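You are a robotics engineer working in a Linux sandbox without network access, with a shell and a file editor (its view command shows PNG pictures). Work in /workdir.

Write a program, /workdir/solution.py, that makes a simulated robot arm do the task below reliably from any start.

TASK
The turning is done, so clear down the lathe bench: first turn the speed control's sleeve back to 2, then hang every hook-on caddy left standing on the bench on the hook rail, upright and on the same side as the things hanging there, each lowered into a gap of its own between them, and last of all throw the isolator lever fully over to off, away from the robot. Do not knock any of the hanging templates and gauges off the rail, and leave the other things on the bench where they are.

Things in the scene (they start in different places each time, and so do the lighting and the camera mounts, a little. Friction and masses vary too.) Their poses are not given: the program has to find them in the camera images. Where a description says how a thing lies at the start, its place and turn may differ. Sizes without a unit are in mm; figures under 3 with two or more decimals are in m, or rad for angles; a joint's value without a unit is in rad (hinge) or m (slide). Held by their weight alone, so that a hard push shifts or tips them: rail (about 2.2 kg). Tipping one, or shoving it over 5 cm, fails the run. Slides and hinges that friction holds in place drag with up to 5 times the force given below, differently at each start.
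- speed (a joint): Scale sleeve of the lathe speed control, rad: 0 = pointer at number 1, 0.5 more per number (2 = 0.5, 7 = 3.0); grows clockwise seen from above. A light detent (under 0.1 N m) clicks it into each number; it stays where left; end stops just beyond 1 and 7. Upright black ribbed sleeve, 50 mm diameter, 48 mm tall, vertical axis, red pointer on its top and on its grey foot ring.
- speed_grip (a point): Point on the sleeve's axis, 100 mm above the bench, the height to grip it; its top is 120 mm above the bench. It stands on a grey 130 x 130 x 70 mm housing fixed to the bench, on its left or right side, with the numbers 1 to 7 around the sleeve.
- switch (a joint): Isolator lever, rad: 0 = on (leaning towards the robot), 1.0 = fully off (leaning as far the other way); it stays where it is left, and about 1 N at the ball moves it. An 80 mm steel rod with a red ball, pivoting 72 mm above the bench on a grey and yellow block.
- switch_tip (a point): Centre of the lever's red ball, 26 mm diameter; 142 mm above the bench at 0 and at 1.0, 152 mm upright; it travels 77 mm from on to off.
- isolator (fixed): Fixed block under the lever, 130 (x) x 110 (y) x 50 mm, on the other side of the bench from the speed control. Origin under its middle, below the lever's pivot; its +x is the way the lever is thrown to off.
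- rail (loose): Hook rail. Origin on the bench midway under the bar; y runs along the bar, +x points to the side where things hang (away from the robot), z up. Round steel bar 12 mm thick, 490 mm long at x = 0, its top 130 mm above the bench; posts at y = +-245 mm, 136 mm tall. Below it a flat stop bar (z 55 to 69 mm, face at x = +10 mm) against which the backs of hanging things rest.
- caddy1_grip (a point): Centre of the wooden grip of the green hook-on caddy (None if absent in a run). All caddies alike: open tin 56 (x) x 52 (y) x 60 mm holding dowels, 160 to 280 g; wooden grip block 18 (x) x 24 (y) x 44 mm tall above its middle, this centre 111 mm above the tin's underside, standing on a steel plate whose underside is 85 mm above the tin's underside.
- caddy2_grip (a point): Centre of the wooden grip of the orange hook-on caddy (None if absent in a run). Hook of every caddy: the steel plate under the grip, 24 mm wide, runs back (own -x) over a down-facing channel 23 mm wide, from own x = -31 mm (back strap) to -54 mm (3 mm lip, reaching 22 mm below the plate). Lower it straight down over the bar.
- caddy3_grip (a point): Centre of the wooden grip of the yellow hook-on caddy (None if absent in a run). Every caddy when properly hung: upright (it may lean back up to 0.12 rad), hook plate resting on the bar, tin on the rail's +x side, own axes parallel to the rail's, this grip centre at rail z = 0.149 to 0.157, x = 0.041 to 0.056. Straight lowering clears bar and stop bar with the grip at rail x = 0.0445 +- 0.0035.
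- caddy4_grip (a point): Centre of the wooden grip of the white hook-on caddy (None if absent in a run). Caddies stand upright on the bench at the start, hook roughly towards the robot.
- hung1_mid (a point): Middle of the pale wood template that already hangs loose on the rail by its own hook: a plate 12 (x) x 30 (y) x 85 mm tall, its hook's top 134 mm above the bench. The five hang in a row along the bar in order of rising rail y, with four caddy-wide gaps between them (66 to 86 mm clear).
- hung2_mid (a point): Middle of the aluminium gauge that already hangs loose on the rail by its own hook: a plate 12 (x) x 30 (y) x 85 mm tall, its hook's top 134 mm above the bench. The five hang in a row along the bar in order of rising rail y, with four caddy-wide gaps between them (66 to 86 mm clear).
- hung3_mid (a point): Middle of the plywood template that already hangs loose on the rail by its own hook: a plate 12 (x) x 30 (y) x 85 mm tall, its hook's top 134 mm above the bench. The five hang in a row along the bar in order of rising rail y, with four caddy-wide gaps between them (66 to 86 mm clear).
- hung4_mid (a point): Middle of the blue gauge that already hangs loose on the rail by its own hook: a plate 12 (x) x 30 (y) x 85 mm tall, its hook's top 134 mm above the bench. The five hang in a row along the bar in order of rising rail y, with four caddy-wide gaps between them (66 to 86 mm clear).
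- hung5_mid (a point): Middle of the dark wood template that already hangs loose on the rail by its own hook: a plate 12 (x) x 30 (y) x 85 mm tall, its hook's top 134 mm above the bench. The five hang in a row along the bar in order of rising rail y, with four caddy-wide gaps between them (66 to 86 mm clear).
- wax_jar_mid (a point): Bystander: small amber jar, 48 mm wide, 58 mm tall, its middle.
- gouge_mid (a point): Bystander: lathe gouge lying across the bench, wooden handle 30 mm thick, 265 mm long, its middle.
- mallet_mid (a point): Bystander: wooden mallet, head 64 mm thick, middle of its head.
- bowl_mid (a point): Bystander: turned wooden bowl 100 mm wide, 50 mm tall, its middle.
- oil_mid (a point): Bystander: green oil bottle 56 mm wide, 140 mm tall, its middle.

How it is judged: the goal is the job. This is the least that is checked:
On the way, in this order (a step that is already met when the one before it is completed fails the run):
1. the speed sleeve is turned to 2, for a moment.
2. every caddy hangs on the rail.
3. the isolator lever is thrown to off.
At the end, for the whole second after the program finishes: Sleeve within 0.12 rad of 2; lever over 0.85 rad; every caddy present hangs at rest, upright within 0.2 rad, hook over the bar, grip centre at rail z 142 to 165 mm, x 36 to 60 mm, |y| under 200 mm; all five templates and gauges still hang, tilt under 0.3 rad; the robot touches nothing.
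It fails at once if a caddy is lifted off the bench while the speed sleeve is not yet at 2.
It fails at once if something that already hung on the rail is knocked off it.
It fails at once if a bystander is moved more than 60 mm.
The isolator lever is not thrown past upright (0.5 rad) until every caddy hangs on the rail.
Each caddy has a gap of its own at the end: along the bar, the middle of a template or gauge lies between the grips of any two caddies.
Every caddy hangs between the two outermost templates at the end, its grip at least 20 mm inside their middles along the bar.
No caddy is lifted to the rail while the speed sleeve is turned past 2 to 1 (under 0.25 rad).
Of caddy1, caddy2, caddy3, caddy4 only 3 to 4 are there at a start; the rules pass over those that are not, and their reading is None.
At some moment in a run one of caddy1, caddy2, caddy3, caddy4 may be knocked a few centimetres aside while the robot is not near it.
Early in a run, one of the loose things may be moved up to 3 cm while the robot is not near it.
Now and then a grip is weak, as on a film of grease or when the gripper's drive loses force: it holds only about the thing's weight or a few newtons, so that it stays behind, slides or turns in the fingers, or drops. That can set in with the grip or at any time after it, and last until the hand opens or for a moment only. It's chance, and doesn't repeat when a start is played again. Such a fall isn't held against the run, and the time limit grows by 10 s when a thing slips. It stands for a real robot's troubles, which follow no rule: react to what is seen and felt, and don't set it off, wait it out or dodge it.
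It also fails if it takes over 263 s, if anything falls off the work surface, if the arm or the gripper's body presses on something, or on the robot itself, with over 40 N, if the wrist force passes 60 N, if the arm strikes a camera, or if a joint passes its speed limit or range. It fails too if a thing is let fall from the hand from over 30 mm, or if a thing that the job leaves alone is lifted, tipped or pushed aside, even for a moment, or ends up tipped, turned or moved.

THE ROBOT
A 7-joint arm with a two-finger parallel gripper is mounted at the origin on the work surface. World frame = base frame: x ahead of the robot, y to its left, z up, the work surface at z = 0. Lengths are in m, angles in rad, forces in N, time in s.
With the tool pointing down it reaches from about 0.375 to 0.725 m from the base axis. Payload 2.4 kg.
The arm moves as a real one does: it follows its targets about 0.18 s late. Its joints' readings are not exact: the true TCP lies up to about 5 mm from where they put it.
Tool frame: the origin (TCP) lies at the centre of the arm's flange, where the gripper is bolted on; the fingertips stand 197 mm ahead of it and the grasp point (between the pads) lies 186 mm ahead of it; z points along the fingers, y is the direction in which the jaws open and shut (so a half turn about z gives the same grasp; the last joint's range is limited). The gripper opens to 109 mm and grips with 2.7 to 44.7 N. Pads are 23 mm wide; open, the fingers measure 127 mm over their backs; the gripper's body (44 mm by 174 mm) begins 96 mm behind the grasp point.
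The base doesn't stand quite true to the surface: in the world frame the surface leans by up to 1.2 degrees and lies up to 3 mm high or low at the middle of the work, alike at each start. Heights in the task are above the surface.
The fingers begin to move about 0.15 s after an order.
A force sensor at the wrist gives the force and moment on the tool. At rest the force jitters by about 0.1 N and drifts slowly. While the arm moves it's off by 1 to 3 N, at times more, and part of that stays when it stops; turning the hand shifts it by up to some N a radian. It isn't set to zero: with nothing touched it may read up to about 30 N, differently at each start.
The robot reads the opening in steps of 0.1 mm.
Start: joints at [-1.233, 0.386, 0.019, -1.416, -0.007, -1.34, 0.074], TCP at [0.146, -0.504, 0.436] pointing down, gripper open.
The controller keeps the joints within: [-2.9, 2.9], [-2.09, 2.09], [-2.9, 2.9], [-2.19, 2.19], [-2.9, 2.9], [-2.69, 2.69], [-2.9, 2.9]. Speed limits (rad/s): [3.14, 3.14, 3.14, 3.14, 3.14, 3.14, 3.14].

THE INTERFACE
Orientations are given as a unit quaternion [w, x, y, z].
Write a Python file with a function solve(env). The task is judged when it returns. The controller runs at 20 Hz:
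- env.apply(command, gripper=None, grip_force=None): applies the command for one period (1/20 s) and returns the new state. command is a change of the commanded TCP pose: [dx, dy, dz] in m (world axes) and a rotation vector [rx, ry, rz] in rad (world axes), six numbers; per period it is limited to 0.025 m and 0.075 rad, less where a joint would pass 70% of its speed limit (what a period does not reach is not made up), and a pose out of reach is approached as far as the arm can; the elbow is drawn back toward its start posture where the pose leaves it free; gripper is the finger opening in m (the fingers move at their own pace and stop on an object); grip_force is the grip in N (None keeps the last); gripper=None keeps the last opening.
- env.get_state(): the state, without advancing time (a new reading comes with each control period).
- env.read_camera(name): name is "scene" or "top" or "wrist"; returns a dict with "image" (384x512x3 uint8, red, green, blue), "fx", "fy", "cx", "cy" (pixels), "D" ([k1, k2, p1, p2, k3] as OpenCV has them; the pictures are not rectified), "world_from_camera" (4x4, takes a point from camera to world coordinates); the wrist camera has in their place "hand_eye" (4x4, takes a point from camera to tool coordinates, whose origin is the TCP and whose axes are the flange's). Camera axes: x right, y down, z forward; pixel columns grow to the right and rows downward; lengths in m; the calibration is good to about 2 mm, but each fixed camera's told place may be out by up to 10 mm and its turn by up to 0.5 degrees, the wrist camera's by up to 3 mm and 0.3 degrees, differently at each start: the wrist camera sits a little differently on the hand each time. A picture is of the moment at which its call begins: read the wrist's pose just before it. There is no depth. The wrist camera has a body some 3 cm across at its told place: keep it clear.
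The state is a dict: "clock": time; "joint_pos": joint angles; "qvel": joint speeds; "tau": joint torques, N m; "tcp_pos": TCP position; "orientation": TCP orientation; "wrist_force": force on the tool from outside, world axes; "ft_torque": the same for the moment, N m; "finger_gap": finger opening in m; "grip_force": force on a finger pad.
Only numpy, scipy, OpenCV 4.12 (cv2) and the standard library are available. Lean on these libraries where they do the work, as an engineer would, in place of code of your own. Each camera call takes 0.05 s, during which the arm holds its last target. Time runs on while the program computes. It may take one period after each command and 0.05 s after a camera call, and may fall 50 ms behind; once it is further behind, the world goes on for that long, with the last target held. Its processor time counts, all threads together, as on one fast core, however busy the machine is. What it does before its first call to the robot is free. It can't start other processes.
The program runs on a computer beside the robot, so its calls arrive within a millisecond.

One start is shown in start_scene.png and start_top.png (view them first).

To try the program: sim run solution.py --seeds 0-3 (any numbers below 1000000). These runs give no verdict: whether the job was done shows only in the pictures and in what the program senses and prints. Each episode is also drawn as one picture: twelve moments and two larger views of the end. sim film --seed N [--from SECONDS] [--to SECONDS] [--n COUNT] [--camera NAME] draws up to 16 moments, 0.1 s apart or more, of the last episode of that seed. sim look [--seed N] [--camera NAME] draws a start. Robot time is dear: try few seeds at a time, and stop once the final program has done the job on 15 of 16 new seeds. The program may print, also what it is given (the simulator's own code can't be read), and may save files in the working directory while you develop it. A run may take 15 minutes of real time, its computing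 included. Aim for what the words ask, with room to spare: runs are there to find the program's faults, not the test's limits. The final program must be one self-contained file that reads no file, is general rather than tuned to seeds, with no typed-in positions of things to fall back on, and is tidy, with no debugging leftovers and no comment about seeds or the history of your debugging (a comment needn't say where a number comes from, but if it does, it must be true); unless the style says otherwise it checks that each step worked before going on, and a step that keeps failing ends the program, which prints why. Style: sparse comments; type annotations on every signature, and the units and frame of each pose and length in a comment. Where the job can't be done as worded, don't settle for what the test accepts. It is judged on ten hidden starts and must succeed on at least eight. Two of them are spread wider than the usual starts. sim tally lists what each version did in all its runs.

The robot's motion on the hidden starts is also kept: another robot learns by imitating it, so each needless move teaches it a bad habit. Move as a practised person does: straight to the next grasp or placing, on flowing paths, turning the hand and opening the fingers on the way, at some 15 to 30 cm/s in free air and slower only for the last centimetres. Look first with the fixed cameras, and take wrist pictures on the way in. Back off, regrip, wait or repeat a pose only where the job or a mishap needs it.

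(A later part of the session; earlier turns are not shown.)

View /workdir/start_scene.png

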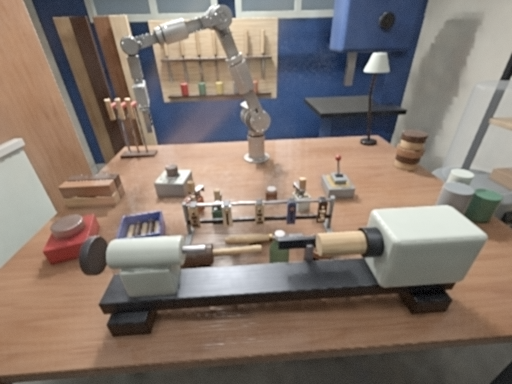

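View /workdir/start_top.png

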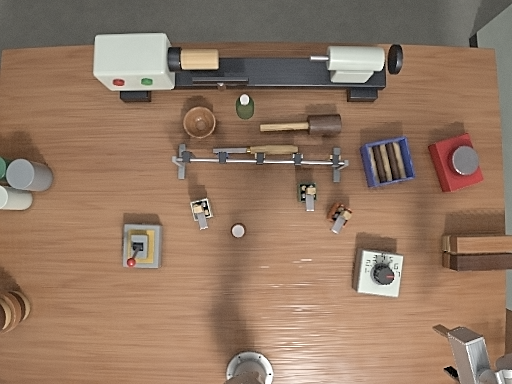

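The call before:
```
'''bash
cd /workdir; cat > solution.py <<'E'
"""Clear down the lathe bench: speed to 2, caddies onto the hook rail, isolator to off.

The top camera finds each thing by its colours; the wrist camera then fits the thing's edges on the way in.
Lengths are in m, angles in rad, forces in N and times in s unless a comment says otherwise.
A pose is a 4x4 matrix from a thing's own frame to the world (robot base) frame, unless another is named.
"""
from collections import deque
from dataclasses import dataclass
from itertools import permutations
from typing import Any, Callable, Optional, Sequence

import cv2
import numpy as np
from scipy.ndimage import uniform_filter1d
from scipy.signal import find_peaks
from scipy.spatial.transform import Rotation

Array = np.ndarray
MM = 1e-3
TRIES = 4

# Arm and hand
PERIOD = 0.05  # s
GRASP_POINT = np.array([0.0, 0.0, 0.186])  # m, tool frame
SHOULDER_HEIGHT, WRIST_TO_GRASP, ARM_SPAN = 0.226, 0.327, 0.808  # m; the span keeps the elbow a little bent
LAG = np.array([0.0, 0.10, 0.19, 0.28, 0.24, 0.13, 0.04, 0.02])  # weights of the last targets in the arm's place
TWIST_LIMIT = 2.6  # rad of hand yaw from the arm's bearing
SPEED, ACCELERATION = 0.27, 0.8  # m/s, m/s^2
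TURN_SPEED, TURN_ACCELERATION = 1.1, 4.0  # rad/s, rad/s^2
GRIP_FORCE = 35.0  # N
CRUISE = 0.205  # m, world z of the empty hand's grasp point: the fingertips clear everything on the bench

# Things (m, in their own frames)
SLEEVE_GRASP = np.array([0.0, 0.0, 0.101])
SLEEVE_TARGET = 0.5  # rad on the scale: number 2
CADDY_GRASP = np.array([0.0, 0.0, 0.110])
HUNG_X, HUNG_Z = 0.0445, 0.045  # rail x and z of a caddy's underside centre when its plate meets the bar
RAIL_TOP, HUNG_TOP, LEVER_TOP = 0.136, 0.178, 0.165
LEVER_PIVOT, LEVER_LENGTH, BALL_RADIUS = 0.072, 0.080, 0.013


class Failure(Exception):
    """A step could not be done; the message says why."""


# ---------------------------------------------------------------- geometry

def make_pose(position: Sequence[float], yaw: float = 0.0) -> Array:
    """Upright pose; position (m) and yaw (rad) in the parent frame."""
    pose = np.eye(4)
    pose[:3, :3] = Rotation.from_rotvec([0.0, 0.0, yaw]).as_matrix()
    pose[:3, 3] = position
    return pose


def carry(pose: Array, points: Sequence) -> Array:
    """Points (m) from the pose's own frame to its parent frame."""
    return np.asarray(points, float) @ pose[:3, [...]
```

            return max(0.0, t - self.ramp / np.pi * np.sin(np.pi * t / self.ramp)) / 2
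        t = time - self.start
        return (ramped(t) - ramped(t - self.duration + self.ramp)) / (self.duration - self.ramp)


class Arm:
    """Moves the grasp point along strokes, hand pointing down, and trims out the tracking error."""

    def __init__(self, env: Any) -> None:
        self.env = env
        self.state = env.get_state()
        self.sent = self.tool()  # the commanded TCP pose
        self.goal = to_polar(self.point(), yaw_of(self.sent))
        self.strokes: list[Stroke] = []
        self.time = 0.0
        self.opening: Optional[float] = None
        self.trim, self.trimming = np.zeros(3), True  # m, world
        self.targets = deque([self.point()] * len(LAG), len(LAG))
        self.stepped_at = self.state["clock"]

    def tool(self) -> Array:
        pose = make_pose(self.state["tcp_pos"])
        pose[:3, :3] = Rotation.from_quat(self.state["orientation"], scalar_first=True).as_matrix()
        return pose

    def point(self) -> Array:
        """The measured grasp point (m, world)."""
        return carry(self.tool(), GRASP_POINT)

    def force(self) -> Array:
        """The wrist sensor's reading (N) in the tool frame, where its offset is steady."""
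        return self.tool()[:3, :3].T @ self.state["wrist_force"]

    def planned(self, time: float) -> Array:
        return self.goal - sum((1 - stroke.progress(time)) * stroke.change for stroke in self.strokes)

    def level_left(self) -> float:
        """Level distance (m) that the plan has still to cover."""
        return apart(to_point(self.planned(self.time)), to_point(self.goal))

    def time_left(self) -> float:
        return max((stroke.start + stroke.duration - self.time for stroke in self.strokes), default=0.0)

    def stroke_to(self, point: Array, yaw: float, speed: float = SPEED) -> Stroke:
        """A stroke from the present goal to a world grasp point (m) and hand yaw (rad), starting now."""
        change = to_polar(point, yaw) - self.goal
        distance = np.linalg.norm(change[:3] * [1, self.goal[0] + change[0] / 2, 1])
        duration, ramp = max(timing(distance, speed, ACCELERATION),
                             timing(abs(change[3]), TURN_SPEED, TURN_ACCELERATION))
        return Stroke(change, self.time, duration, ramp)

    def add(self, stroke: Stroke) -> Stroke:
        self.strokes.append(stroke)
        self.goal = self.goal + stroke.change
        return stroke

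    def go_level(self, point: Array, yaw: float, speed: float = SPEED) -> Stroke:
        """Head for a world point's x and y (m) and a hand yaw (rad)."""
        return self.add(self.stroke_to(np.r_[point[:2], self.goal[2]], yaw, speed))

    def go_height(self, z: float, speed: float = SPEED) -> Stroke:
        """Head for a world z (m)."""
        return self.add(self.stroke_to(np.r_[to_point(self.goal)[:2], z], self.goal[3], speed))

    def halt(self) -> None:
        """Drop the plan and stay at the last target."""
        self.goal, self.strokes = self.planned(self.time), []

    def step(self, lead: float = 0.0) -> None:
        """Send one period of the plan, `lead` (s) ahead of time if the target will then be held for a picture."""
        held = round((self.env.get_state()["clock"] - self.stepped_at) / PERIOD)
        self.targets.extendleft([self.targets[0]] * min(held, len(LAG)))
        self.time += PERIOD * (1 + min(held, 1))
        self.strokes = [stroke for stroke in self.strokes if stroke.start + stroke.duration > self.time]
        polar = self.planned(self.time + lead)
        # Beyond the reach of an upright hand, the hand leans outwards about its grasp point.
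        reach = np.sqrt(ARM_SPAN ** 2 - (polar[2] + WRIST_TO_GRASP - SHOULDER_HEIGHT) ** 2)
        lean = np.clip((polar[0] - reach) / WRIST_TO_GRASP, 0, 0.4)
        turn = (Rotation.from_rotvec(lean * np.array([np.sin(polar[1]), -np.cos(polar[1]), 0]))
                * Rotation.from_euler("xz", [np.pi, polar[3]]))
        shift = to_point(polar) + self.trim - turn.apply(GRASP_POINT) - self.sent[:3, 3]
        twist = (turn * Rotation.from_matrix(self.sent[:3, :3]).inv()).as_rotvec()
        shift *= min(1.0, 0.0245 / (np.linalg.norm(shift) + 1e-12))
        twist *= min(1.0, 0.074 / (np.linalg.norm(twist) + 1e-12))
        self.state = self.env.apply(np.r_[shift, twist], gripper=self.opening, grip_force=GRIP_FORCE)
        self.stepped_at = self.state["clock"]
        self.sent[:3, 3] += shift
        self.sent[:3, :3] = Rotation.from_rotvec(twist).as_matrix() @ self.sent[:3, :3]
        self.targets.appendleft(carry(self.sent, GRASP_POINT))
        if self.trimming:
            self.trim += 0.25 * (np.clip(LAG @ np.array(self.targets) - self.point(), -0.03, 0.03) - self.trim)

    def run(self, until: Callable[[], bool], look: Optional[Callable[[], None]] = None, limit: float = 8.0) -> bool:
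        """Follow the plan until a condition holds, calling `look` every 0.25 s; False after `limit` (s)."""
        end, count = self.time + limit, 0
        while not until():
            if self.time > end:
                return False
            looking = look is not None and count % 4 == 0
            self.step(PERIOD / 2 if looking else 0.0)
            if looking:
                look()
            count += 1
        return True

    def wait(self, duration: float) -> None:
        end = self.time + duration - 1e-6
        self.run(lambda: self.time > end)

    def near_goal(self, tolerance: float) -> bool:
        """Whether the measured grasp point is within a tolerance (m) of the goal."""
        return bool(np.linalg.norm(self.point() - to_point(self.goal)) < tolerance)

    def close(self) -> float:
        """Close the fingers until they stop; the opening (m) then."""
        self.opening, gaps = 0.0, deque(maxlen=2)

        def stopped() -> bool:
            gaps.append(self.state["finger_gap"])
            return self.state["grip_force"] > 0.6 * GRIP_FORCE and abs(gaps[0] - gaps[-1]) < 0.3 * MM
        self.run(stopped, limit=1.0)
        return self.state["finger_gap"]

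    def release(self, opening: float) -> None:
        """Open the fingers towards an opening (m), waiting only until they are clear of what they held."""
        clear = min(self.state["finger_gap"] + 5 * MM, opening - 2 * MM)
        self.opening = opening
        if not self.run(lambda: self.state["finger_gap"] > clear, limit=2.0):
            raise Failure("the fingers do not open")


# ---------------------------------------------------------------- the job

class Slip(Exception):
    """The caddy is no longer held as it was gripped."""


class Job:
    def __init__(self, env: Any) -> None:
        self.env = env
        self.arm = Arm(env)
        self.top_shift = np.zeros(3)  # m, world: brings the top camera into line with the wrist camera
        self.standing: list[Thing] = []
        self.hung: dict[int, Thing] = {}  # by gap
        self.held: Optional[Estimate] = None  # the carried caddy in the tool frame
        self.bystanders: list[tuple[Array, float, float]] = []  # world place, radius, height (m)
        self.total = 0
        self.calibrate_wrist()
        self.survey()

    # ---- looking

    def calibrate_wrist(self) -> None:
        """Find where the wrist camera really sits from how it sees the finger pads."""
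        shot = self.env.read_camera("wrist")
        pads = fit(View(shot, shot["hand_eye"]), pad_shape(self.arm.state["finger_gap"]),
                   Estimate(np.eye(4), spread(0.003, 0.003, 1e-4, 1e-4)), (6, 4, 3, 2, 2))
        self.hand_eye = np.linalg.inv(pads.pose) @ shot["hand_eye"] if pads.support > 0.6 else shot["hand_eye"]

    def wrist_view(self) -> View:
        self.arm.state = self.env.get_state()
        tool = self.arm.tool()
        return View(self.env.read_camera("wrist"), tool @ self.hand_eye,
                    [(hand_shape(self.arm.state["finger_gap"]), tool)])

    def top_view(self) -> View:
        tool = self.arm.tool()
        links = Shape().solid(-100, np.hypot(*tool[:2, 3]) / MM + 60, -75, 75, 300, 700)
        shot = self.env.read_camera("top")
        return View(shot, make_pose(self.top_shift) @ shot["world_from_camera"],
                    [(links, make_pose([0, 0, 0], bearing(tool[:3, 3]))),
                     (hand_shape(self.arm.state["finger_gap"]), tool)])

    def work_area(self) -> tuple[Array, tuple[float, float]]:
        """Centre pose and half sizes (m, world) of the bench within the arm's reach."""
        return make_pose([0.5, 0.0, self.top_shift[2]]), (0.3, 0.6)

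    def survey(self) -> None:
        view, area = self.top_view(), self.work_area()
        found = []
        for name, shape, pattern in (("speed control", DIAL, DIAL_PATTERN), ("isolator", ISOLATOR, ISOLATOR_PATTERN)):
            matches = search(view, pattern, *area, np.arange(-0.77, 0.78, 0.11), 2, 4 * MM)
            fits = [(score, fit_from_afar(view, shape, pose)) for score, pose in matches]
            score, estimate = max(fits, key=lambda match: match[0] * match[1].support)
            if score < 0.15:
                raise Failure(f"the {name} is not to be seen")
            found.append(Thing(shape, pattern, estimate))
        self.dial, self.isolator = found
        self.setting = read_dial(view, self.dial.pose)
        if self.setting is None:
            raise Failure("the speed control's pointer is not to be seen")
        self.rail = self.find_rail(view, area[0], (0.25, 0.25), 0.45)
        if self.rail is None:
            raise Failure("the rail with its five templates is not to be seen")
        self.find_caddies(view, 1.2)
        if self.total < 3:
            raise Failure(f"only {self.total} caddies are to be seen")

    def find_rail(self, view: View, frame: Array, reach: Sequence[float], yaw_reach: float) -> Optional[Thing]:
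        """The rail within `reach` (m) and `yaw_reach` (rad) of a frame; also sets the gaps' middles."""
        score, pose = search(view, RAIL_PATTERN, frame, reach, np.arange(-yaw_reach, yaw_reach, 0.015))[0]
        hooks = find_hooks(view, pose)
        if score < 0.3 or len(hooks) < 5 or np.abs(np.diff(hooks) - 0.106).max() > 0.022:
            return None
        self.gaps = (hooks[:-1] + hooks[1:]) / 2  # m, rail y
        shape = rail_shape(hooks)
        return Thing(shape, hook_pattern(hooks), fit_from_afar(view, shape, pose), 0.04)

    def find_caddies(self, view: View, yaw_reach: float) -> None:
        """Bring the list of standing caddies up to date; those that are hidden stay as they were."""
        fits = [(score, fit_from_afar(view, CADDY, pose)) for score, pose in
                search(view, CADDY_PATTERN, *self.work_area(), np.arange(-yaw_reach, yaw_reach, 0.12), 7)]
        found = []
        for score, estimate in fits:
            place = estimate.pose[:3, 3]
            on_rail = carry(np.linalg.inv(self.rail.pose), place)
            if (score * estimate.support > 0.15 and view.shows(carry(estimate.pose, CADDY.points)).mean() > 0.8
                    and (abs(on_rail[0]) > 0.03 or abs(on_rail[1]) > 0.28)
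                    and all(apart(place, other.place) > 0.04 for other in self.hung.values())):
                found.append(estimate)
        unseen = list(self.standing)
        for estimate in sorted(found, key=lambda new: min((apart(new.pose[:3, 3], old.place) for old in unseen),
                                                          default=0.0)):
            nearest = min(unseen, key=lambda old: apart(estimate.pose[:3, 3], old.place), default=None)
            moved = np.inf if nearest is None else apart(estimate.pose[:3, 3], nearest.place)
            if moved < 0.1:
                unseen.remove(nearest)
                if moved > 0.012 or not np.isfinite(nearest.fixed_at):
                    nearest.estimate, nearest.fixed_at = estimate, -np.inf
            elif len(self.standing) + len(self.hung) < 4:
                self.standing.append(Thing(CADDY, CADDY_PATTERN, estimate, 0.5))
        self.total = max(self.total, len(self.standing) + len(self.hung))

    def find_bystanders(self, view: View) -> None:
        """The bystanders tall enough to be in the way of a hanging caddy."""
        area = self.rail.pose @ make_pose([0.08, 0, 0]), (0.12, 0.28)
        self.bystanders = []
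        for pattern, radius, height in ((JAR_PATTERN, 0.024, 0.058), (BOTTLE_PATTERN, 0.028, 0.14)):
            score, pose = search(view, pattern, *area, [0.0])[0]
            if score > 0.25:
                self.bystanders.append((pose[:3, 3], radius, height))
        plan = cv2.cvtColor(view.plan_view(area[0], 0.05, (60, 140), 2 * MM), cv2.COLOR_RGB2GRAY)
        circles = cv2.HoughCircles(plan, cv2.HOUGH_GRADIENT, 1, 100, param1=40, param2=18, minRadius=23, maxRadius=26)
        if circles is not None:
            column, row = circles[0, 0, :2]
            self.bystanders.append((carry(area[0], [(row - 60) * 2 * MM, (column - 140) * 2 * MM, 0]), 0.05, 0.05))

    def watch(self, *things: Thing) -> None:
        """Take a wrist picture and update the given things."""
        view = self.wrist_view()
        view.blockers += [(CADDY, caddy.pose) for caddy in self.hung.values() if caddy not in things]
        for thing in things:
            neighbours = [*self.standing, *self.hung.values()] if thing in self.standing else []
            thing.follow(view, self.arm.state["clock"], neighbours)

    def just_seen(self, thing: Thing) -> bool:
        return self.arm.state["clock"] - thing.fixed_at < 0.6

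    # ---- the empty hand

    def reach(self, thing: Thing, spot: Array, twist: float, opening: float, leave_at: float = 0.0,
              also: Sequence[Thing] = ()) -> bool:
        """Bring the grasp point down on a spot (m, the thing's frame), the hand yawed by `twist` (rad) from the
        thing, with the fingers at `opening` (m). It moves sideways only once it is above world z `leave_at` (m)."""
        arm = self.arm
        arm.trimming = True
        yaw = yaw_of(thing.pose) + twist

        def steer() -> None:
            self.watch(thing, *also)
            arm.go_level(carry(thing.pose, spot), yaw + wrap(yaw_of(thing.pose) + twist - yaw))

        def steer_down() -> None:
            steer()
            arm.go_height(carry(thing.pose, spot)[2])

        def lined_up() -> bool:
            return (self.just_seen(thing) and arm.level_left() < 0.03 and arm.state["finger_gap"] > opening - 0.02
                    and abs(arm.planned(arm.time)[3] - arm.goal[3]) < 0.25)

        rising = arm.goal[2] < CRUISE
        arm.go_height(CRUISE, SPEED if rising else 0.05)
        arm.run(lambda: arm.planned(arm.time)[2] >= min(leave_at, CRUISE - MM))
        arm.opening = opening
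        arm.go_level(carry(thing.pose, spot), yaw)
        if not arm.run(lined_up, steer, arm.time_left() + 1.5):
            return False
        arm.go_height(carry(thing.pose, spot)[2], 0.17)
        arm.run(lambda: arm.point()[2] < arm.goal[2] + 0.035, steer_down, 3.0)
        return arm.run(lambda: arm.near_goal(5 * MM), limit=2.0)

    def grasp_twist(self, pose: Array, yaw: float) -> float:
        """Hand yaw (rad) from a thing's own that puts the jaws along its x, the nearer way to a world `yaw`."""
        own, facing = yaw_of(pose), bearing(pose[:3, 3])
        twists = [twist for twist in np.pi * np.array([-1.5, -0.5, 0.5, 1.5]) if abs(own + twist - facing) < TWIST_LIMIT]
        return min(twists, key=lambda twist: abs(own + twist - yaw))

    # ---- the speed control

    def read_setting(self) -> None:
        setting = read_dial(self.wrist_view(), self.dial.pose)
        if setting is None:
            raise Failure("the speed control's pointer is not to be seen from the wrist")
        self.setting = setting

    def set_speed(self) -> None:
        arm, from_top = self.arm, self.dial.place.copy()
        yaw = self.turning_yaw()
        if not self.reach(self.dial, SLEEVE_GRASP, yaw - yaw_of(self.dial.pose), 0.075):
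            raise Failure("could not line up on the speed control")
        self.top_shift = self.dial.place - from_top
        for thing in (self.isolator, self.rail, *self.standing):
            thing.pose[:3, 3] += self.top_shift
        for _ in range(TRIES):
            if abs(arm.close() - 0.05) < 0.008:
                self.turn_sleeve()
            arm.opening = 0.07
            self.look_from_top()
            arm.release(0.07)
            self.read_setting()
            if abs(self.setting - SLEEVE_TARGET) < 0.07:
                return
            print(f"The sleeve stands at {self.setting:.2f} rad: gripping it again.")
            arm.go_level(carry(self.dial.pose, SLEEVE_GRASP), self.turning_yaw())
            arm.run(lambda: not arm.strokes)
        raise Failure("the speed sleeve will not go to 2")

    def turning_yaw(self) -> float:
        """The nearest world hand yaw (rad) from which the wrist can make the whole turn."""
        facing, turn = bearing(self.dial.place), self.setting - SLEEVE_TARGET
        return float(np.clip(self.arm.goal[3], facing - TWIST_LIMIT + max(0.0, 0.2 - turn),
                             facing + TWIST_LIMIT - max(0.0, turn + 0.2)))

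    def turn_sleeve(self) -> None:
        """Turn the gripped sleeve to 2, giving up early if it stays behind the fingers."""
        arm = self.arm
        arm.trimming = False
        self.read_setting()
        start, setting = yaw_of(arm.tool()), self.setting

        def slipped() -> bool:
            return behind > 0.25

        def check() -> None:
            nonlocal behind
            self.read_setting()
            behind = abs(wrap(self.setting - setting + yaw_of(arm.tool()) - start))

        behind = 0.0
        arm.go_level(to_point(arm.goal), arm.goal[3] + self.setting - SLEEVE_TARGET)
        arm.run(lambda: slipped() or not arm.strokes, check)
        arm.halt()
        arm.run(lambda: abs(wrap(yaw_of(arm.tool()) - arm.goal[3])) < 0.02, limit=0.4)

    def look_from_top(self) -> None:
        """See what has moved. Called while the fingers open, when the arm stands still anyway."""
        self.arm.step()
        view = self.top_view()
        if not self.hung and view.shows(carry(self.rail.pose, self.rail.shape.points)).mean() > 0.95:
            self.rail = self.find_rail(view, self.rail.pose, (0.05, 0.05), 0.15) or self.rail
            self.find_bystanders(view)
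        self.find_caddies(view, 1.2)

    # ---- the caddies

    def hung_pose(self, gap: int) -> Array:
        return self.rail.pose @ make_pose([HUNG_X, self.gaps[gap], HUNG_Z])

    def room(self, gap: int, place: Array, radius: float) -> float:
        """Level clearance (m) between the tin of a caddy hung in a gap and a disc at a world place."""
        local = carry(np.linalg.inv(self.hung_pose(gap)), place)
        return float(np.linalg.norm(np.maximum(np.abs(local[:2]) - [0.028, 0.026], 0)) - radius)

    def choose(self) -> tuple[Thing, int]:
        """The next caddy and its gap: the start of the shortest round that keeps clear of other things."""
        free = [gap for gap in range(len(self.gaps)) if gap not in self.hung]
        spots = {gap: self.hung_pose(gap)[:3, 3] for gap in free}
        crowding = {gap: sum(max(0.0, 0.02 - self.room(gap, place, radius)) for place, radius, _ in self.bystanders)
                    for gap in free}
        in_way = {(caddy, gap): self.room(gap, caddy.place, 0.065) < 0 for caddy in self.standing for gap in free}
        start = to_point(self.arm.goal)

        def cost(plan: tuple[Sequence[Thing], Sequence[int]]) -> float:
            total, here = 0.0, start
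            for index, (caddy, gap) in enumerate(zip(*plan)):
                total += apart(here, caddy.place) + 1.5 * apart(caddy.place, spots[gap]) + 100 * crowding[gap]
                total += 10 * sum(in_way[later, gap] for later in plan[0][index + 1:])
                here = spots[gap]
            return total + apart(here, self.isolator.place)

        order, gaps = min(((order, gaps) for order in permutations(self.standing)
                           for gaps in permutations(free, len(order))), key=cost)
        return order[0], gaps[0]

    def hang_all(self) -> None:
        mishaps, leave_at = 0, 0.135
        while len(self.hung) < self.total:
            if not self.standing:
                raise Failure("a caddy is missing or lies where it cannot be picked up")
            caddy, gap = self.choose()
            try:
                self.pick(caddy, leave_at)
                self.hang(caddy, gap)
            except Slip as trouble:
                mishaps += 1
                print(f"Mishap at {self.arm.state['clock']:.1f} s: {trouble}.")
                if mishaps > 2 * TRIES:
                    raise Failure(f"too many mishaps with the caddies, the last being that {trouble}") from None
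                self.recover(caddy)
            leave_at = self.arm.goal[2] + 0.035

    def pick(self, caddy: Thing, leave_at: float) -> None:
        arm = self.arm
        twist = self.grasp_twist(caddy.pose, arm.goal[3])
        if not self.reach(caddy, CADDY_GRASP, twist, 0.048, leave_at, [self.rail]):
            raise Slip("a caddy is not where it was")
        gap = arm.close()
        self.held = Estimate(np.linalg.inv(arm.tool()) @ caddy.pose, ROUGH)
        if abs(gap - 0.018) > 0.004:
            raise Slip("the fingers missed the grip")
        self.held.pose[1, 3] = 0.0

    def follow_held(self) -> None:
        """Take a wrist picture and update the rail and how the caddy sits in the hand."""
        view, tool, clock = self.wrist_view(), self.arm.tool(), self.arm.state["clock"]
        across = tool[:3, 1]  # the jaws fix the caddy along their axis and in all turns but that about it
        free = np.eye(3) - np.outer(across, across)
        covariance = np.diag(np.square([0.0007] * 3 + [0.006] * 3))
        covariance[:3, :3] += 0.003 ** 2 * free
        covariance[3:, 3:] += 0.03 ** 2 * np.outer(across, across)
        found = fit(view, CADDY, Estimate(tool @ self.held.pose, covariance))
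        if found.support < 0.65:
            found = max([found] + [fit(view, CADDY, Estimate(tool @ make_pose([0, 0, sag]) @ self.held.pose, covariance))
                                   for sag in (0.007, 0.014, 0.021, 0.028)], key=lambda estimate: estimate.support)
        self.held = Estimate(np.linalg.inv(tool) @ found.pose if found.support > 0.5 else self.held.pose, ROUGH,
                             found.support)
        view.blockers += [(CADDY, pose) for pose in (tool @ self.held.pose, *(c.pose for c in self.hung.values()))]
        self.rail.follow(view, clock)

    def sag(self) -> float:
        """How far (m) the caddy has slid down in the fingers."""
        return float(carry(self.held.pose, CADDY_GRASP)[2] - GRASP_POINT[2])

    def check_held(self) -> None:
        if self.arm.state["finger_gap"] < 0.012:
            raise Slip("the caddy left the fingers")

    def hand_over(self, gap: int) -> tuple[Array, float]:
        """World grasp point (m) and hand yaw (rad) that put the held caddy on the bar in a gap."""
        plate = carry(self.held.pose, [-HUNG_X, 0, 0.085]) - GRASP_POINT  # where the bar should be, tool axes
        yaw = yaw_of(self.rail.pose) + np.copysign(np.pi / 2, self.held.pose[1, 0])
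        upright = Rotation.from_euler("xz", [np.pi, yaw])
        return carry(self.hung_pose(gap), [-HUNG_X, 0, 0.085]) - upright.apply(plate), yaw

    def clearing_heights(self, across: Stroke, caddy: Thing, times: Array) -> Array:
        """World z (m) that the caddy's underside must keep above at the given times (s) of a level stroke."""
        discs = [(carry(self.rail.pose, [0.005, y, 0]), 0.02, RAIL_TOP) for y in np.arange(-0.24, 0.25, 0.02)]
        discs += [(other.place, 0.015, HUNG_TOP) for other in self.hung.values()]
        discs += [(other.place, 0.06, 0.133) for other in self.standing if other is not caddy]
        discs += [(carry(self.isolator.pose, ball_at(0.0)), 0.02, LEVER_TOP), (self.isolator.place, 0.085, 0.09),
                  (self.dial.place, 0.03, 0.12), (self.dial.place, 0.095, 0.07), *self.bystanders]
        places, radii, tops = (np.array(column) for column in zip(*discs))
        body = carry(self.held.pose, [[0, 0, 0], [-0.04, 0, 0]])
        heights = []
        for time in times:
            polar = self.arm.goal + across.progress(across.start + time) * across.change
            centres = carry(make_pose(to_point(polar), polar[3]), body * [1, -1, 0])
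            gaps = np.linalg.norm(centres[:, None, :2] - places[:, :2], axis=2) - radii - np.array([[0.048], [0.03]])
            heights.append(tops[(gaps < 0).any(0)].max(initial=0.07))
        return np.array(heights) + self.rail.place[2] + 0.014

    def lift_and_carry(self, caddy: Thing, gap: int) -> None:
        """Raise the caddy and swing it over its gap, rounding the corner as far as the things about allow."""
        arm = self.arm
        across = arm.stroke_to(np.r_[self.hand_over(gap)[0][:2], arm.goal[2]], self.hand_over(gap)[1])
        times = np.arange(0.15, across.duration + PERIOD, PERIOD)
        needed = self.clearing_heights(across, caddy, times) + CADDY_GRASP[2]
        start = arm.goal[2]
        lift = arm.go_height(max(needed.max(), self.rail.place[2] + RAIL_TOP + 0.014 + CADDY_GRASP[2]), 0.22)
        delay = next(delay for delay in np.arange(0, lift.duration + 2 * PERIOD, PERIOD) if all(
            start + lift.change[2] * lift.progress(lift.start + delay + time) > z - 3 * MM
            for time, z in zip(times, needed)))
        cruise = arm.goal[2]

        def lifted() -> bool:
            self.check_held()
            if self.sag() > 6 * MM:
                raise Slip("the caddy slid in the fingers")
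            return arm.time >= lift.start + delay

        def steer() -> None:
            self.follow_held()
            arm.go_level(*self.hand_over(gap))
            arm.go_height(cruise + max(0.0, self.sag()))

        def over_gap() -> bool:
            self.check_held()
            return (self.just_seen(self.rail) and arm.level_left() < 5 * MM
                    and abs(arm.planned(arm.time)[3] - arm.goal[3]) < 0.05)

        arm.run(lifted, self.follow_held)
        across.start = arm.time
        arm.add(across)
        if not arm.run(over_gap, steer, across.duration + 2.0):
            raise Slip("the rail is not where it was")

    def lower(self, gap: int) -> bool:
        """Lower the caddy until its plate rests on the bar; False if it meets something sooner."""
        arm = self.arm
        forces = deque([arm.force()], 6)

        def steer() -> None:
            self.follow_held()
            point, yaw = self.hand_over(gap)
            arm.go_level(point, yaw)
            arm.go_height(point[2] + 6 * MM)

        def pressed(threshold: float) -> bool:
            self.check_held()
            forces.append(arm.force())
            return forces[0][2] - forces[-1][2] > threshold

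        def height() -> float:
            return arm.point()[2] - self.hand_over(gap)[0][2]

        arm.go_height(self.hand_over(gap)[0][2] + 6 * MM, 0.14)
        arm.run(lambda: pressed(5.0) or arm.planned(arm.time)[2] < arm.goal[2] + 0.008, steer, 3.0)
        arm.trimming = False
        if not pressed(5.0):
            arm.go_height(arm.goal[2] - 10 * MM, 0.02)
            arm.run(lambda: pressed(2.5) or height() < -3 * MM, limit=1.5)
        print("DBG touch %.1f" % (height() / MM), np.round(forces[0] - forces[-1], 1))
        arm.halt()
        arm.goal[2] = arm.point()[2]
        return height() < 7 * MM

    def hang(self, caddy: Thing, gap: int) -> None:
        arm = self.arm
        self.lift_and_carry(caddy, gap)
        print("DBG held", np.round(self.held.pose[:3, 3] / MM, 1), round(self.held.support, 2), "rail", np.round(self.rail.place / MM, 1), round(self.rail.estimate.support, 2))
        for _ in range(TRIES):
            if self.lower(gap):
                break
            print("The caddy met something on the way down: raising it to line up again.")
            arm.trimming = True
            arm.go_height(arm.goal[2] + 0.025)
            arm.run(lambda: not arm.strokes, self.follow_held)
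        else:
            raise Slip("the caddy will not go down on the bar")
        caddy.estimate = Estimate(arm.tool() @ self.held.pose, ROUGH)
        self.standing.remove(caddy)
        self.hung[gap], self.held = caddy, None
        arm.opening = 0.048
        self.look_from_top()
        arm.release(0.048)
        if not self.hangs(gap):
            self.standing.append(self.hung.pop(gap))
            raise Slip("the caddy did not stay on the bar")

    def hangs(self, gap: int) -> bool:
        """Whether a wrist picture shows the caddy of a gap hanging properly."""
        caddy, view = self.hung[gap], self.wrist_view()
        fits = [fit(view, CADDY, Estimate(caddy.pose @ make_pose([shift, 0, 0]), spread(0.004, 0.003, 0.05, 0.04)),
                    (6, 4, 3, 2, 2)) for shift in (0.0, -0.004, 0.004)]
        caddy.estimate = max(fits, key=lambda estimate: estimate.support)
        local = np.linalg.inv(self.rail.pose) @ caddy.pose
        x, y, z = carry(local, [0, 0, 0.111])
        print("DBG hung %.1f: x %.1f y %.1f z %.1f tilt %.3f sup %.2f" % (self.arm.state["clock"], x / MM, (y - self.gaps[gap]) / MM, z / MM, tilt_of(local), caddy.estimate.support))
        return (caddy.estimate.support > 0.5 and 0.036 < x < 0.060 and 0.143 < z < 0.164
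                and abs(y - self.gaps[gap]) < 0.02 and tilt_of(local) < 0.18)

    def recover(self, caddy: Thing) -> None:
        """After a mishap: put down what is still held, and find the caddy again."""
        arm = self.arm
        arm.halt()
        arm.trimming = True
        at_start = apart(to_point(arm.goal), caddy.place) < 0.02
        if self.held is not None and arm.state["finger_gap"] > 0.012:
            self.put_back(caddy)
        self.held = None
        arm.release(0.048)
        self.watch(caddy)
        if at_start and self.just_seen(caddy):
            return
        arm.go_height(max(CRUISE, arm.goal[2]))
        arm.run(lambda: arm.time_left() < 0.2)
        aside = arm.goal[1] - np.copysign(0.75, arm.goal[1])
        arm.go_level(to_point(np.array([0.42, aside, 0])), arm.goal[3] + aside - arm.goal[1])
        arm.run(lambda: arm.near_goal(0.02))
        self.standing.remove(caddy)
        self.find_caddies(self.top_view(), np.pi)

    def put_back(self, caddy: Thing) -> None:
        """Stand the held caddy on the bench where it came from."""
        arm = self.arm
        if apart(to_point(arm.goal), caddy.place) > 0.02:
            arm.go_height(max(arm.goal[2], self.rail.place[2] + RAIL_TOP + 0.014 + CADDY_GRASP[2] + self.sag()))
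            arm.run(lambda: not arm.strokes)
            arm.go_level(caddy.place, yaw_of(caddy.pose) + self.grasp_twist(caddy.pose, arm.goal[3]))
            arm.run(lambda: not arm.strokes)

        def steer() -> None:
            self.follow_held()
            arm.go_height(caddy.place[2] + CADDY_GRASP[2] + self.sag() + MM, 0.2)

        steer()
        arm.run(lambda: arm.near_goal(2 * MM), steer, 2.5)

    # ---- the isolator

    def throw_lever(self) -> None:
        """Push the ball over with the back of the closed fingers."""
        arm, isolator = self.arm, self.isolator
        touch = np.array([-BALL_RADIUS - 0.009, 0.0, -0.002])  # grasp point from the ball's centre, isolator axes
        angle, leave_at = 0.0, arm.goal[2] + 0.04
        for _ in range(TRIES):
            behind = ball_at(angle) + touch - [0.01, 0, 0]
            if not self.reach(isolator, behind, self.grasp_twist(isolator.pose, arm.goal[3]), 0.0, leave_at):
                raise Failure("could not line up on the isolator lever")
            arm.trimming = False
            calm = arm.force()
            arm.go_level(carry(isolator.pose, ball_at(1.0) + touch - [0.008, 0, 0]), arm.goal[3], 0.12)
            arm.run(lambda: arm.time_left() < 0.2)
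            arm.go_level(carry(isolator.pose, ball_at(1.0) + touch + [0.004, 0, 0]), arm.goal[3], 0.025)
            arm.run(lambda: np.linalg.norm(arm.force() - calm) > 9.0 or arm.near_goal(1.5 * MM), limit=1.2)
            print("DBG lever", np.round(carry(np.linalg.inv(isolator.pose), arm.point()) / MM, 1), np.round(arm.force() - calm, 1))
            arm.halt()
            arm.go_level(carry(isolator.pose, ball_at(1.0) + touch - [0.012, 0, 0]), arm.goal[3])
            arm.wait(0.1)
            arm.go_height(CRUISE)
            arm.run(lambda: arm.point()[2] > CRUISE - 0.01, limit=2.0)
            reading = read_lever(self.wrist_view(), isolator.pose)
            print("DBG lever angle", reading)
            if reading is None:
                raise Failure("the lever's ball is not to be seen")
            if reading > 0.92:
                arm.wait(0.2)
                return
            print(f"The lever stands at {reading:.2f} rad: pushing it again.")
            angle = reading
        raise Failure("the isolator lever will not go over to off")


def solve(env: Any) -> None:
    try:
        job = Job(env)
        job.set_speed()
        job.hang_all()
        job.throw_lever()
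        print(f"Done: speed at 2, {len(job.hung)} caddies hung, isolator off.")
    except Failure as failure:
        print(f"Stopped: {failure}.")
E
cat > dev/wrap.txt <<'E'


_solve = solve
class _Env:
    def __init__(s, env): s.e=env; s.log=[]; s.pics=[]
    def get_state(s): return s.e.get_state()
    def apply(s,c,gripper=None,grip_force=None):
        st=s.e.apply(c,gripper=gripper,grip_force=grip_force); s.log.append((np.array(c),gripper,st)); return st
    def read_camera(s,n):
        st=s.e.get_state(); c=s.e.read_camera(n); s.pics.append((n,st,c)); return c
def solve(env):
    import pickle,time,traceback
    e=_Env(env)
    try: _solve(e)
    except Exception: print(traceback.format_exc())
    n='/workdir/dev/data/run_%d.pkl'%(int(time.time()*1000)%10**8); print(n, 'clock %.1f'%env.get_state()['clock'])
    pickle.dump((e.log,e.pics),open(n,'wb'))
E
cat > dev/go.sh <<'E'
cd /workdir; cat solution.py dev/wrap.txt > dev/logged.py; sim run dev/logged.py --seeds $1
E
sed -i 's#from vision import \*#sys.path.insert(0,"/workdir");from solution import *#' dev/tl.py; sed -i '/^import vision/d' dev/bundle.py
cat > dev/t9.py <<'E'
from tl import *
class Env:
    def __init__(s,im): s.im=im
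    def get_state(s): return D0['state']
    def read_camera(s,n): return dict(D0[n],image=s.im) if n=='top' else D0[n]
for f in sorted(glob.glob('/workdir/dev/looks/top_*')):
    t=time.time()
    try: j=Job(Env(cv2.imread(f)[:,:,::-1].copy()))
    except Failure as e: print(f,e);continue
    t1=time.time();j.find_bystanders(j.top_view());c,g=j.choose()
    print(f[-7:-4],'%.2f %.3f'%(t1-t,time.time()-t1),j.total,'set %.2f yaw %.2f iso %.2f'%(j.setting,yaw_of(j.dial.pose),yaw_of(j.isolator.pose)),np.round([yaw_of(c.pose) for c in j.standing],1),[(r,round(min(j.room(g,p,r) for g in range(4))*1e3)) for p,r,h in j.bystanders])
E
cd dev; python3 t9.py
```

```text
p_0 0.44 0.034 4 set 2.47 yaw -0.07 iso -0.11 [-0.1  0.1  0.6 -0.2] [(0.024, -24), (0.028, 80), (0.05, 15)]
p_1 0.30 0.014 3 set 2.55 yaw 0.32 iso -0.09 [-0.2 -0.2 -0.7] [(0.024, 86), (0.028, 64), (0.05, 13)]
100 0.31 0.024 4 set 2.50 yaw -0.03 iso -0.04 [-0.4 -0.7  0.1 -0.2] []
101 0.30 0.027 4 set 2.49 yaw -0.20 iso -0.11 [ 0.4 -0.4  0.6  0. ] [(0.024, 74), (0.028, 47), (0.05, 44)]
102 0.33 0.021 4 set 2.04 yaw 0.18 iso 0.02 [-0.6  0.1  0.1  0.3] [(0.05, 62)]
103 0.30 0.027 4 set 2.96 yaw 0.09 iso 0.06 [-0.5 -0.2  0.5  0.6] [(0.024, 65), (0.028, 37), (0.05, 40)]
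104 0.31 0.026 4 set 2.00 yaw 0.00 iso 0.14 [-0.7  0.1  0.1  0. ] [(0.024, 92), (0.05, 31)]
105 0.32 0.013 3 set 1.78 yaw 0.09 iso -0.17 [ 0.2 -0.4 -0.6] [(0.05, 57)]
/workdir/dev/looks/top_106.png the speed control's pointer is not to be seen
107 0.30 0.013 3 set 1.80 yaw 0.03 iso 0.04 [0.6 0.4 0.4] [(0.024, 9)]
108 0.31 0.011 3 set 2.18 yaw 0.08 iso -0.19 [ 0.3  0.2 -0.2] [(0.024, 74), (0.05, 5)]
109 0.27 0.024 4 set 1.89 yaw 0.05 iso -0.31 [ 0.1  0.6 -0.5 -0.1] [(0.024, -23), (0.028, 34), (0.05, 29)]
110 0.34 0.026 4 set 2.09 yaw -0.07 iso -0.31 [-0.2  0.2 -0.9 -0.3] [(0.024, 14), (0.028, -8), (0.05, 29)]
111 0.29 0.023 4 set 2.11 yaw -0.04 iso 0.28 [-0.3 -0.4  0.2  0.3] [(0.024, 101), (0.028, 72), (0.05, 17)]
112 0.29 0.013 3 set 2.46 yaw -0.15 iso -0.38 [-0.6 -0.1  0.1] [(0.024, 101), (0.028, 66), (0.05, 17)]
113 0.28 0.010 3 set 2.47 yaw -0.35 iso -0.40 [ 0.   0.7 -0.4] [(0.024, 1)]
114 0.32 0.013 3 set 2.48 yaw -0.38 iso -0.31 [-0.2 -1.  -0.5] [(0.024, 7), (0.028, 78), (0.05, 0)]
115 0.32 0.021 4 set 2.54 yaw 0.16 iso 0.13 [-0.2  0.1 -0.1  0.6] []
116 0.32 0.026 4 set 2.53 yaw 0.18 iso 0.08 [-0.1  0.1 -1.   0.3] [(0.024, 33)]
117 0.28 0.026 4 set 1.97 yaw 0.32 iso 0.15 [-0.7  0.3 -0.  -0.5] [(0.024, 14), (0.028, -11), (0.05, 53)]
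118 0.33 0.026 4 set 1.95 yaw -0.16 iso -0.14 [-0.3 -0.2  0.   0.1] [(0.024, 32), (0.05, -7)]
119 0.31 0.018 4 set 1.85 yaw 0.35 iso -0.11 [-0.5  0.3  0.  -0.3] [(0.028, 75)]
120 0.27 0.012 3 set 3.00 yaw -0.01 iso 0.02 [-0.4 -0.5  0.6] [(0.024, 85), (0.028, 60), (0.05, 14)]
121 0.27 0.011 3 set 2.10 yaw -0.29 iso -0.06 [-0.2 -0.   0.2] [(0.024, 90)]
122 0.26 0.022 4 set 2.12 yaw -0.19 iso -0.13 [ 0.1 -0.2 -0.3  0.1] [(0.024, 98)]
123 0.29 0.013 3 set 1.75 yaw 0.11 iso 0.07 [ 0.4 -0.7  0.2] [(0.024, 29), (0.028, 100), (0.05, 1)]
124 0.30 0.016 3 set 2.62 yaw -0.22 iso 0.10 [ 0.4 -0.3  0.2] [(0.028, 93)]
125 0.29 0.029 4 set 3.06 yaw -0.08 iso 0.18 [ 0.6 -0.1 -0.1 -0.2] [(0.024, 59)]
126 0.27 0.012 3 set 2.42 yaw 0.16 iso -0.06 [0.4 0.5 0.8] [(0.024, -5), (0.05, 43)]
127 0.32 0.024 4 set 1.98 yaw -0.11 iso -0.14 [0.5 0.5 0.5 0.5] [(0.024, -10), (0.028, -23), (0.05, 11)]
128 0.28 0.024 4 set 2.21 yaw -0.02 iso 0.22 [-0.1  0.   0.2 -0.6] [(0.024, 100)]
129 0.30 0.022 4 set 1.91 yaw 0.27 iso 0.28 [0.4 0.2 0.1 0.1] [(0.024, 80), (0.028, 52)]
130 0.36 0.028 4 set 2.33 yaw 0.03 iso 0.10 [-0.5 -0.3  0.4 -0.4] [(0.024, 91), (0.028, 60), (0.05, 38)]
131 0.34 0.025 4 set 1.97 yaw 0.13 iso 0.08 [-0.2 -0.6 -0.4  0.3] [(0.028, 85), (0.05, 55)]
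132 0.30 0.013 3 set 3.14 yaw 0.03 iso 0.19 [-0.8  0.8  0.2] [(0.024, 17), (0.05, 0)]
133 0.30 0.017 3 set 2.71 yaw -0.24 iso -0.10 [ 0.6 -0.2 -0.4] [(0.024, 95)]
134 0.29 0.013 3 set 2.06 yaw 0.09 iso 0.29 [-0.6  0.2 -0.1] [(0.024, 33)]
135 0.30 0.024 4 set 2.50 yaw 0.26 iso 0.11 [-0.8 -0.9  0.1  0.4] [(0.05, 49)]
136 0.34 0.010 3 set 2.51 yaw 0.11 iso 0.13 [ 0.8 -0.4  0.4] [(0.024, 56), (0.028, 28)]
137 0.30 0.012 3 set 2.47 yaw 0.06 iso 0.11 [ 0.7  0.2 -0.2] [(0.024, 58), (0.05, 36)]
138 0.32 0.013 3 set 1.79 yaw 0.00 iso 0.17 [ 0.1 -0.3 -0.3] [(0.024, 81)]
139 0.31 0.014 3 set 2.72 yaw -0.07 iso 0.02 [ 0.2 -0.1 -0.2] [(0.024, 92)]
140 0.41 0.024 4 set 2.49 yaw 0.11 iso 0.22 [0.1 0.3 0.5 0.1] [(0.028, 100), (0.05, 43)]
141 0.31 0.014 3 set 1.89 yaw 0.07 iso 0.33 [ 0.1  0.5 -0.5] [(0.024, 44), (0.028, 16), (0.05, 48)]
142 0.31 0.026 4 set 1.98 yaw 0.11 iso -0.09 [-0.1  0.3  0.5  0.7] [(0.024, 8), (0.05, 33)]
143 0.30 0.013 3 set 2.90 yaw -0.05 iso -0.23 [-0.1  0.4  0.1] [(0.024, 46), (0.05, 49)]
144 0.26 0.011 3 set 1.82 yaw -0.25 iso 0.09 [ 0.4 -0.6  0.5] [(0.05, 59)]
145 0.28 0.024 4 set 2.46 yaw -0.07 iso -0.28 [-0.8 -0.4  0.4 -0.3] [(0.024, 89), (0.028, 64)]
146 0.29 0.024 4 set 2.49 yaw -0.07 iso 0.00 [ 0.  -0.4 -0.2 -0. ] [(0.05, 14)]
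147 0.30 0.012 3 set 2.06 yaw 0.40 iso 0.19 [-0.4  0.2 -0.3] [(0.024, 28)]
148 0.31 0.021 4 set 2.70 yaw -0.16 iso -0.16 [-0.5 -0.4 -0.1 -0.1] [(0.028, 100)]
149 0.30 0.013 3 set 2.99 yaw -0.32 iso 0.13 [-0.1  0.1 -0.3] [(0.024, 67), (0.05, 54)]
150 0.31 0.023 4 set 2.54 yaw -0.32 iso -0.16 [-0.4 -0.5  0.3  0.3] [(0.05, -19)]
/workdir/dev/looks/top_151.png the speed control's pointer is not to be seen
152 0.30 0.027 4 set 1.91 yaw 0.15 iso -0.13 [-0.2 -0.  -0.1  0.2] [(0.024, 68), (0.028, 52), (0.05, 67)]
153 0.25 0.027 4 set 2.10 yaw -0.30 iso -0.39 [-0.4  0.2  0.2 -0.1] [(0.024, 25), (0.05, 13)]
154 0.34 0.026 4 set 2.49 yaw -0.08 iso 0.00 [-0.7 -0.8 -0.  -0.3] [(0.024, 38), (0.05, 24)]
155 0.35 0.026 4 set 2.99 yaw -0.42 iso -0.24 [-0.9 -0.1 -0.5  0.6] [(0.024, 0)]
156 0.21 0.019 4 set 1.95 yaw 0.02 iso -0.32 [-0.  -0.3  0.2 -0.1] [(0.024, -20), (0.05, 77)]
157 0.30 0.008 3 set 2.06 yaw 0.25 iso 0.02 [0.4 0.4 0.4] [(0.024, 55), (0.028, 27), (0.05, 52)]
158 0.19 0.008 3 set 1.76 yaw 0.16 iso -0.20 [-0.  -0.4 -0.2] []
159 0.27 0.013 3 set 2.35 yaw 0.30 iso -0.00 [-0.4  0.1  0.1] []
p_2 0.29 0.013 3 set 2.31 yaw -0.04 iso -0.37 [ 0.3 -0.2 -0.3] [(0.024, 15)]
p_3 0.30 0.013 3 set 1.87 yaw -0.05 iso 0.27 [-0.5 -0.  -0.1] [(0.024, 2), (0.05, 23)]
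p_4 0.29 0.025 4 set 1.97 yaw 0.04 iso 0.05 [-0.1 -0.5  0.2 -0.6] [(0.024, 6), (0.028, -11), (0.05, 13)]
p_5 0.31 0.024 4 set 2.52 yaw 0.21 iso -0.26 [-0.   0.3  0.4 -0.1] [(0.024, 30), (0.05, 18)]
```

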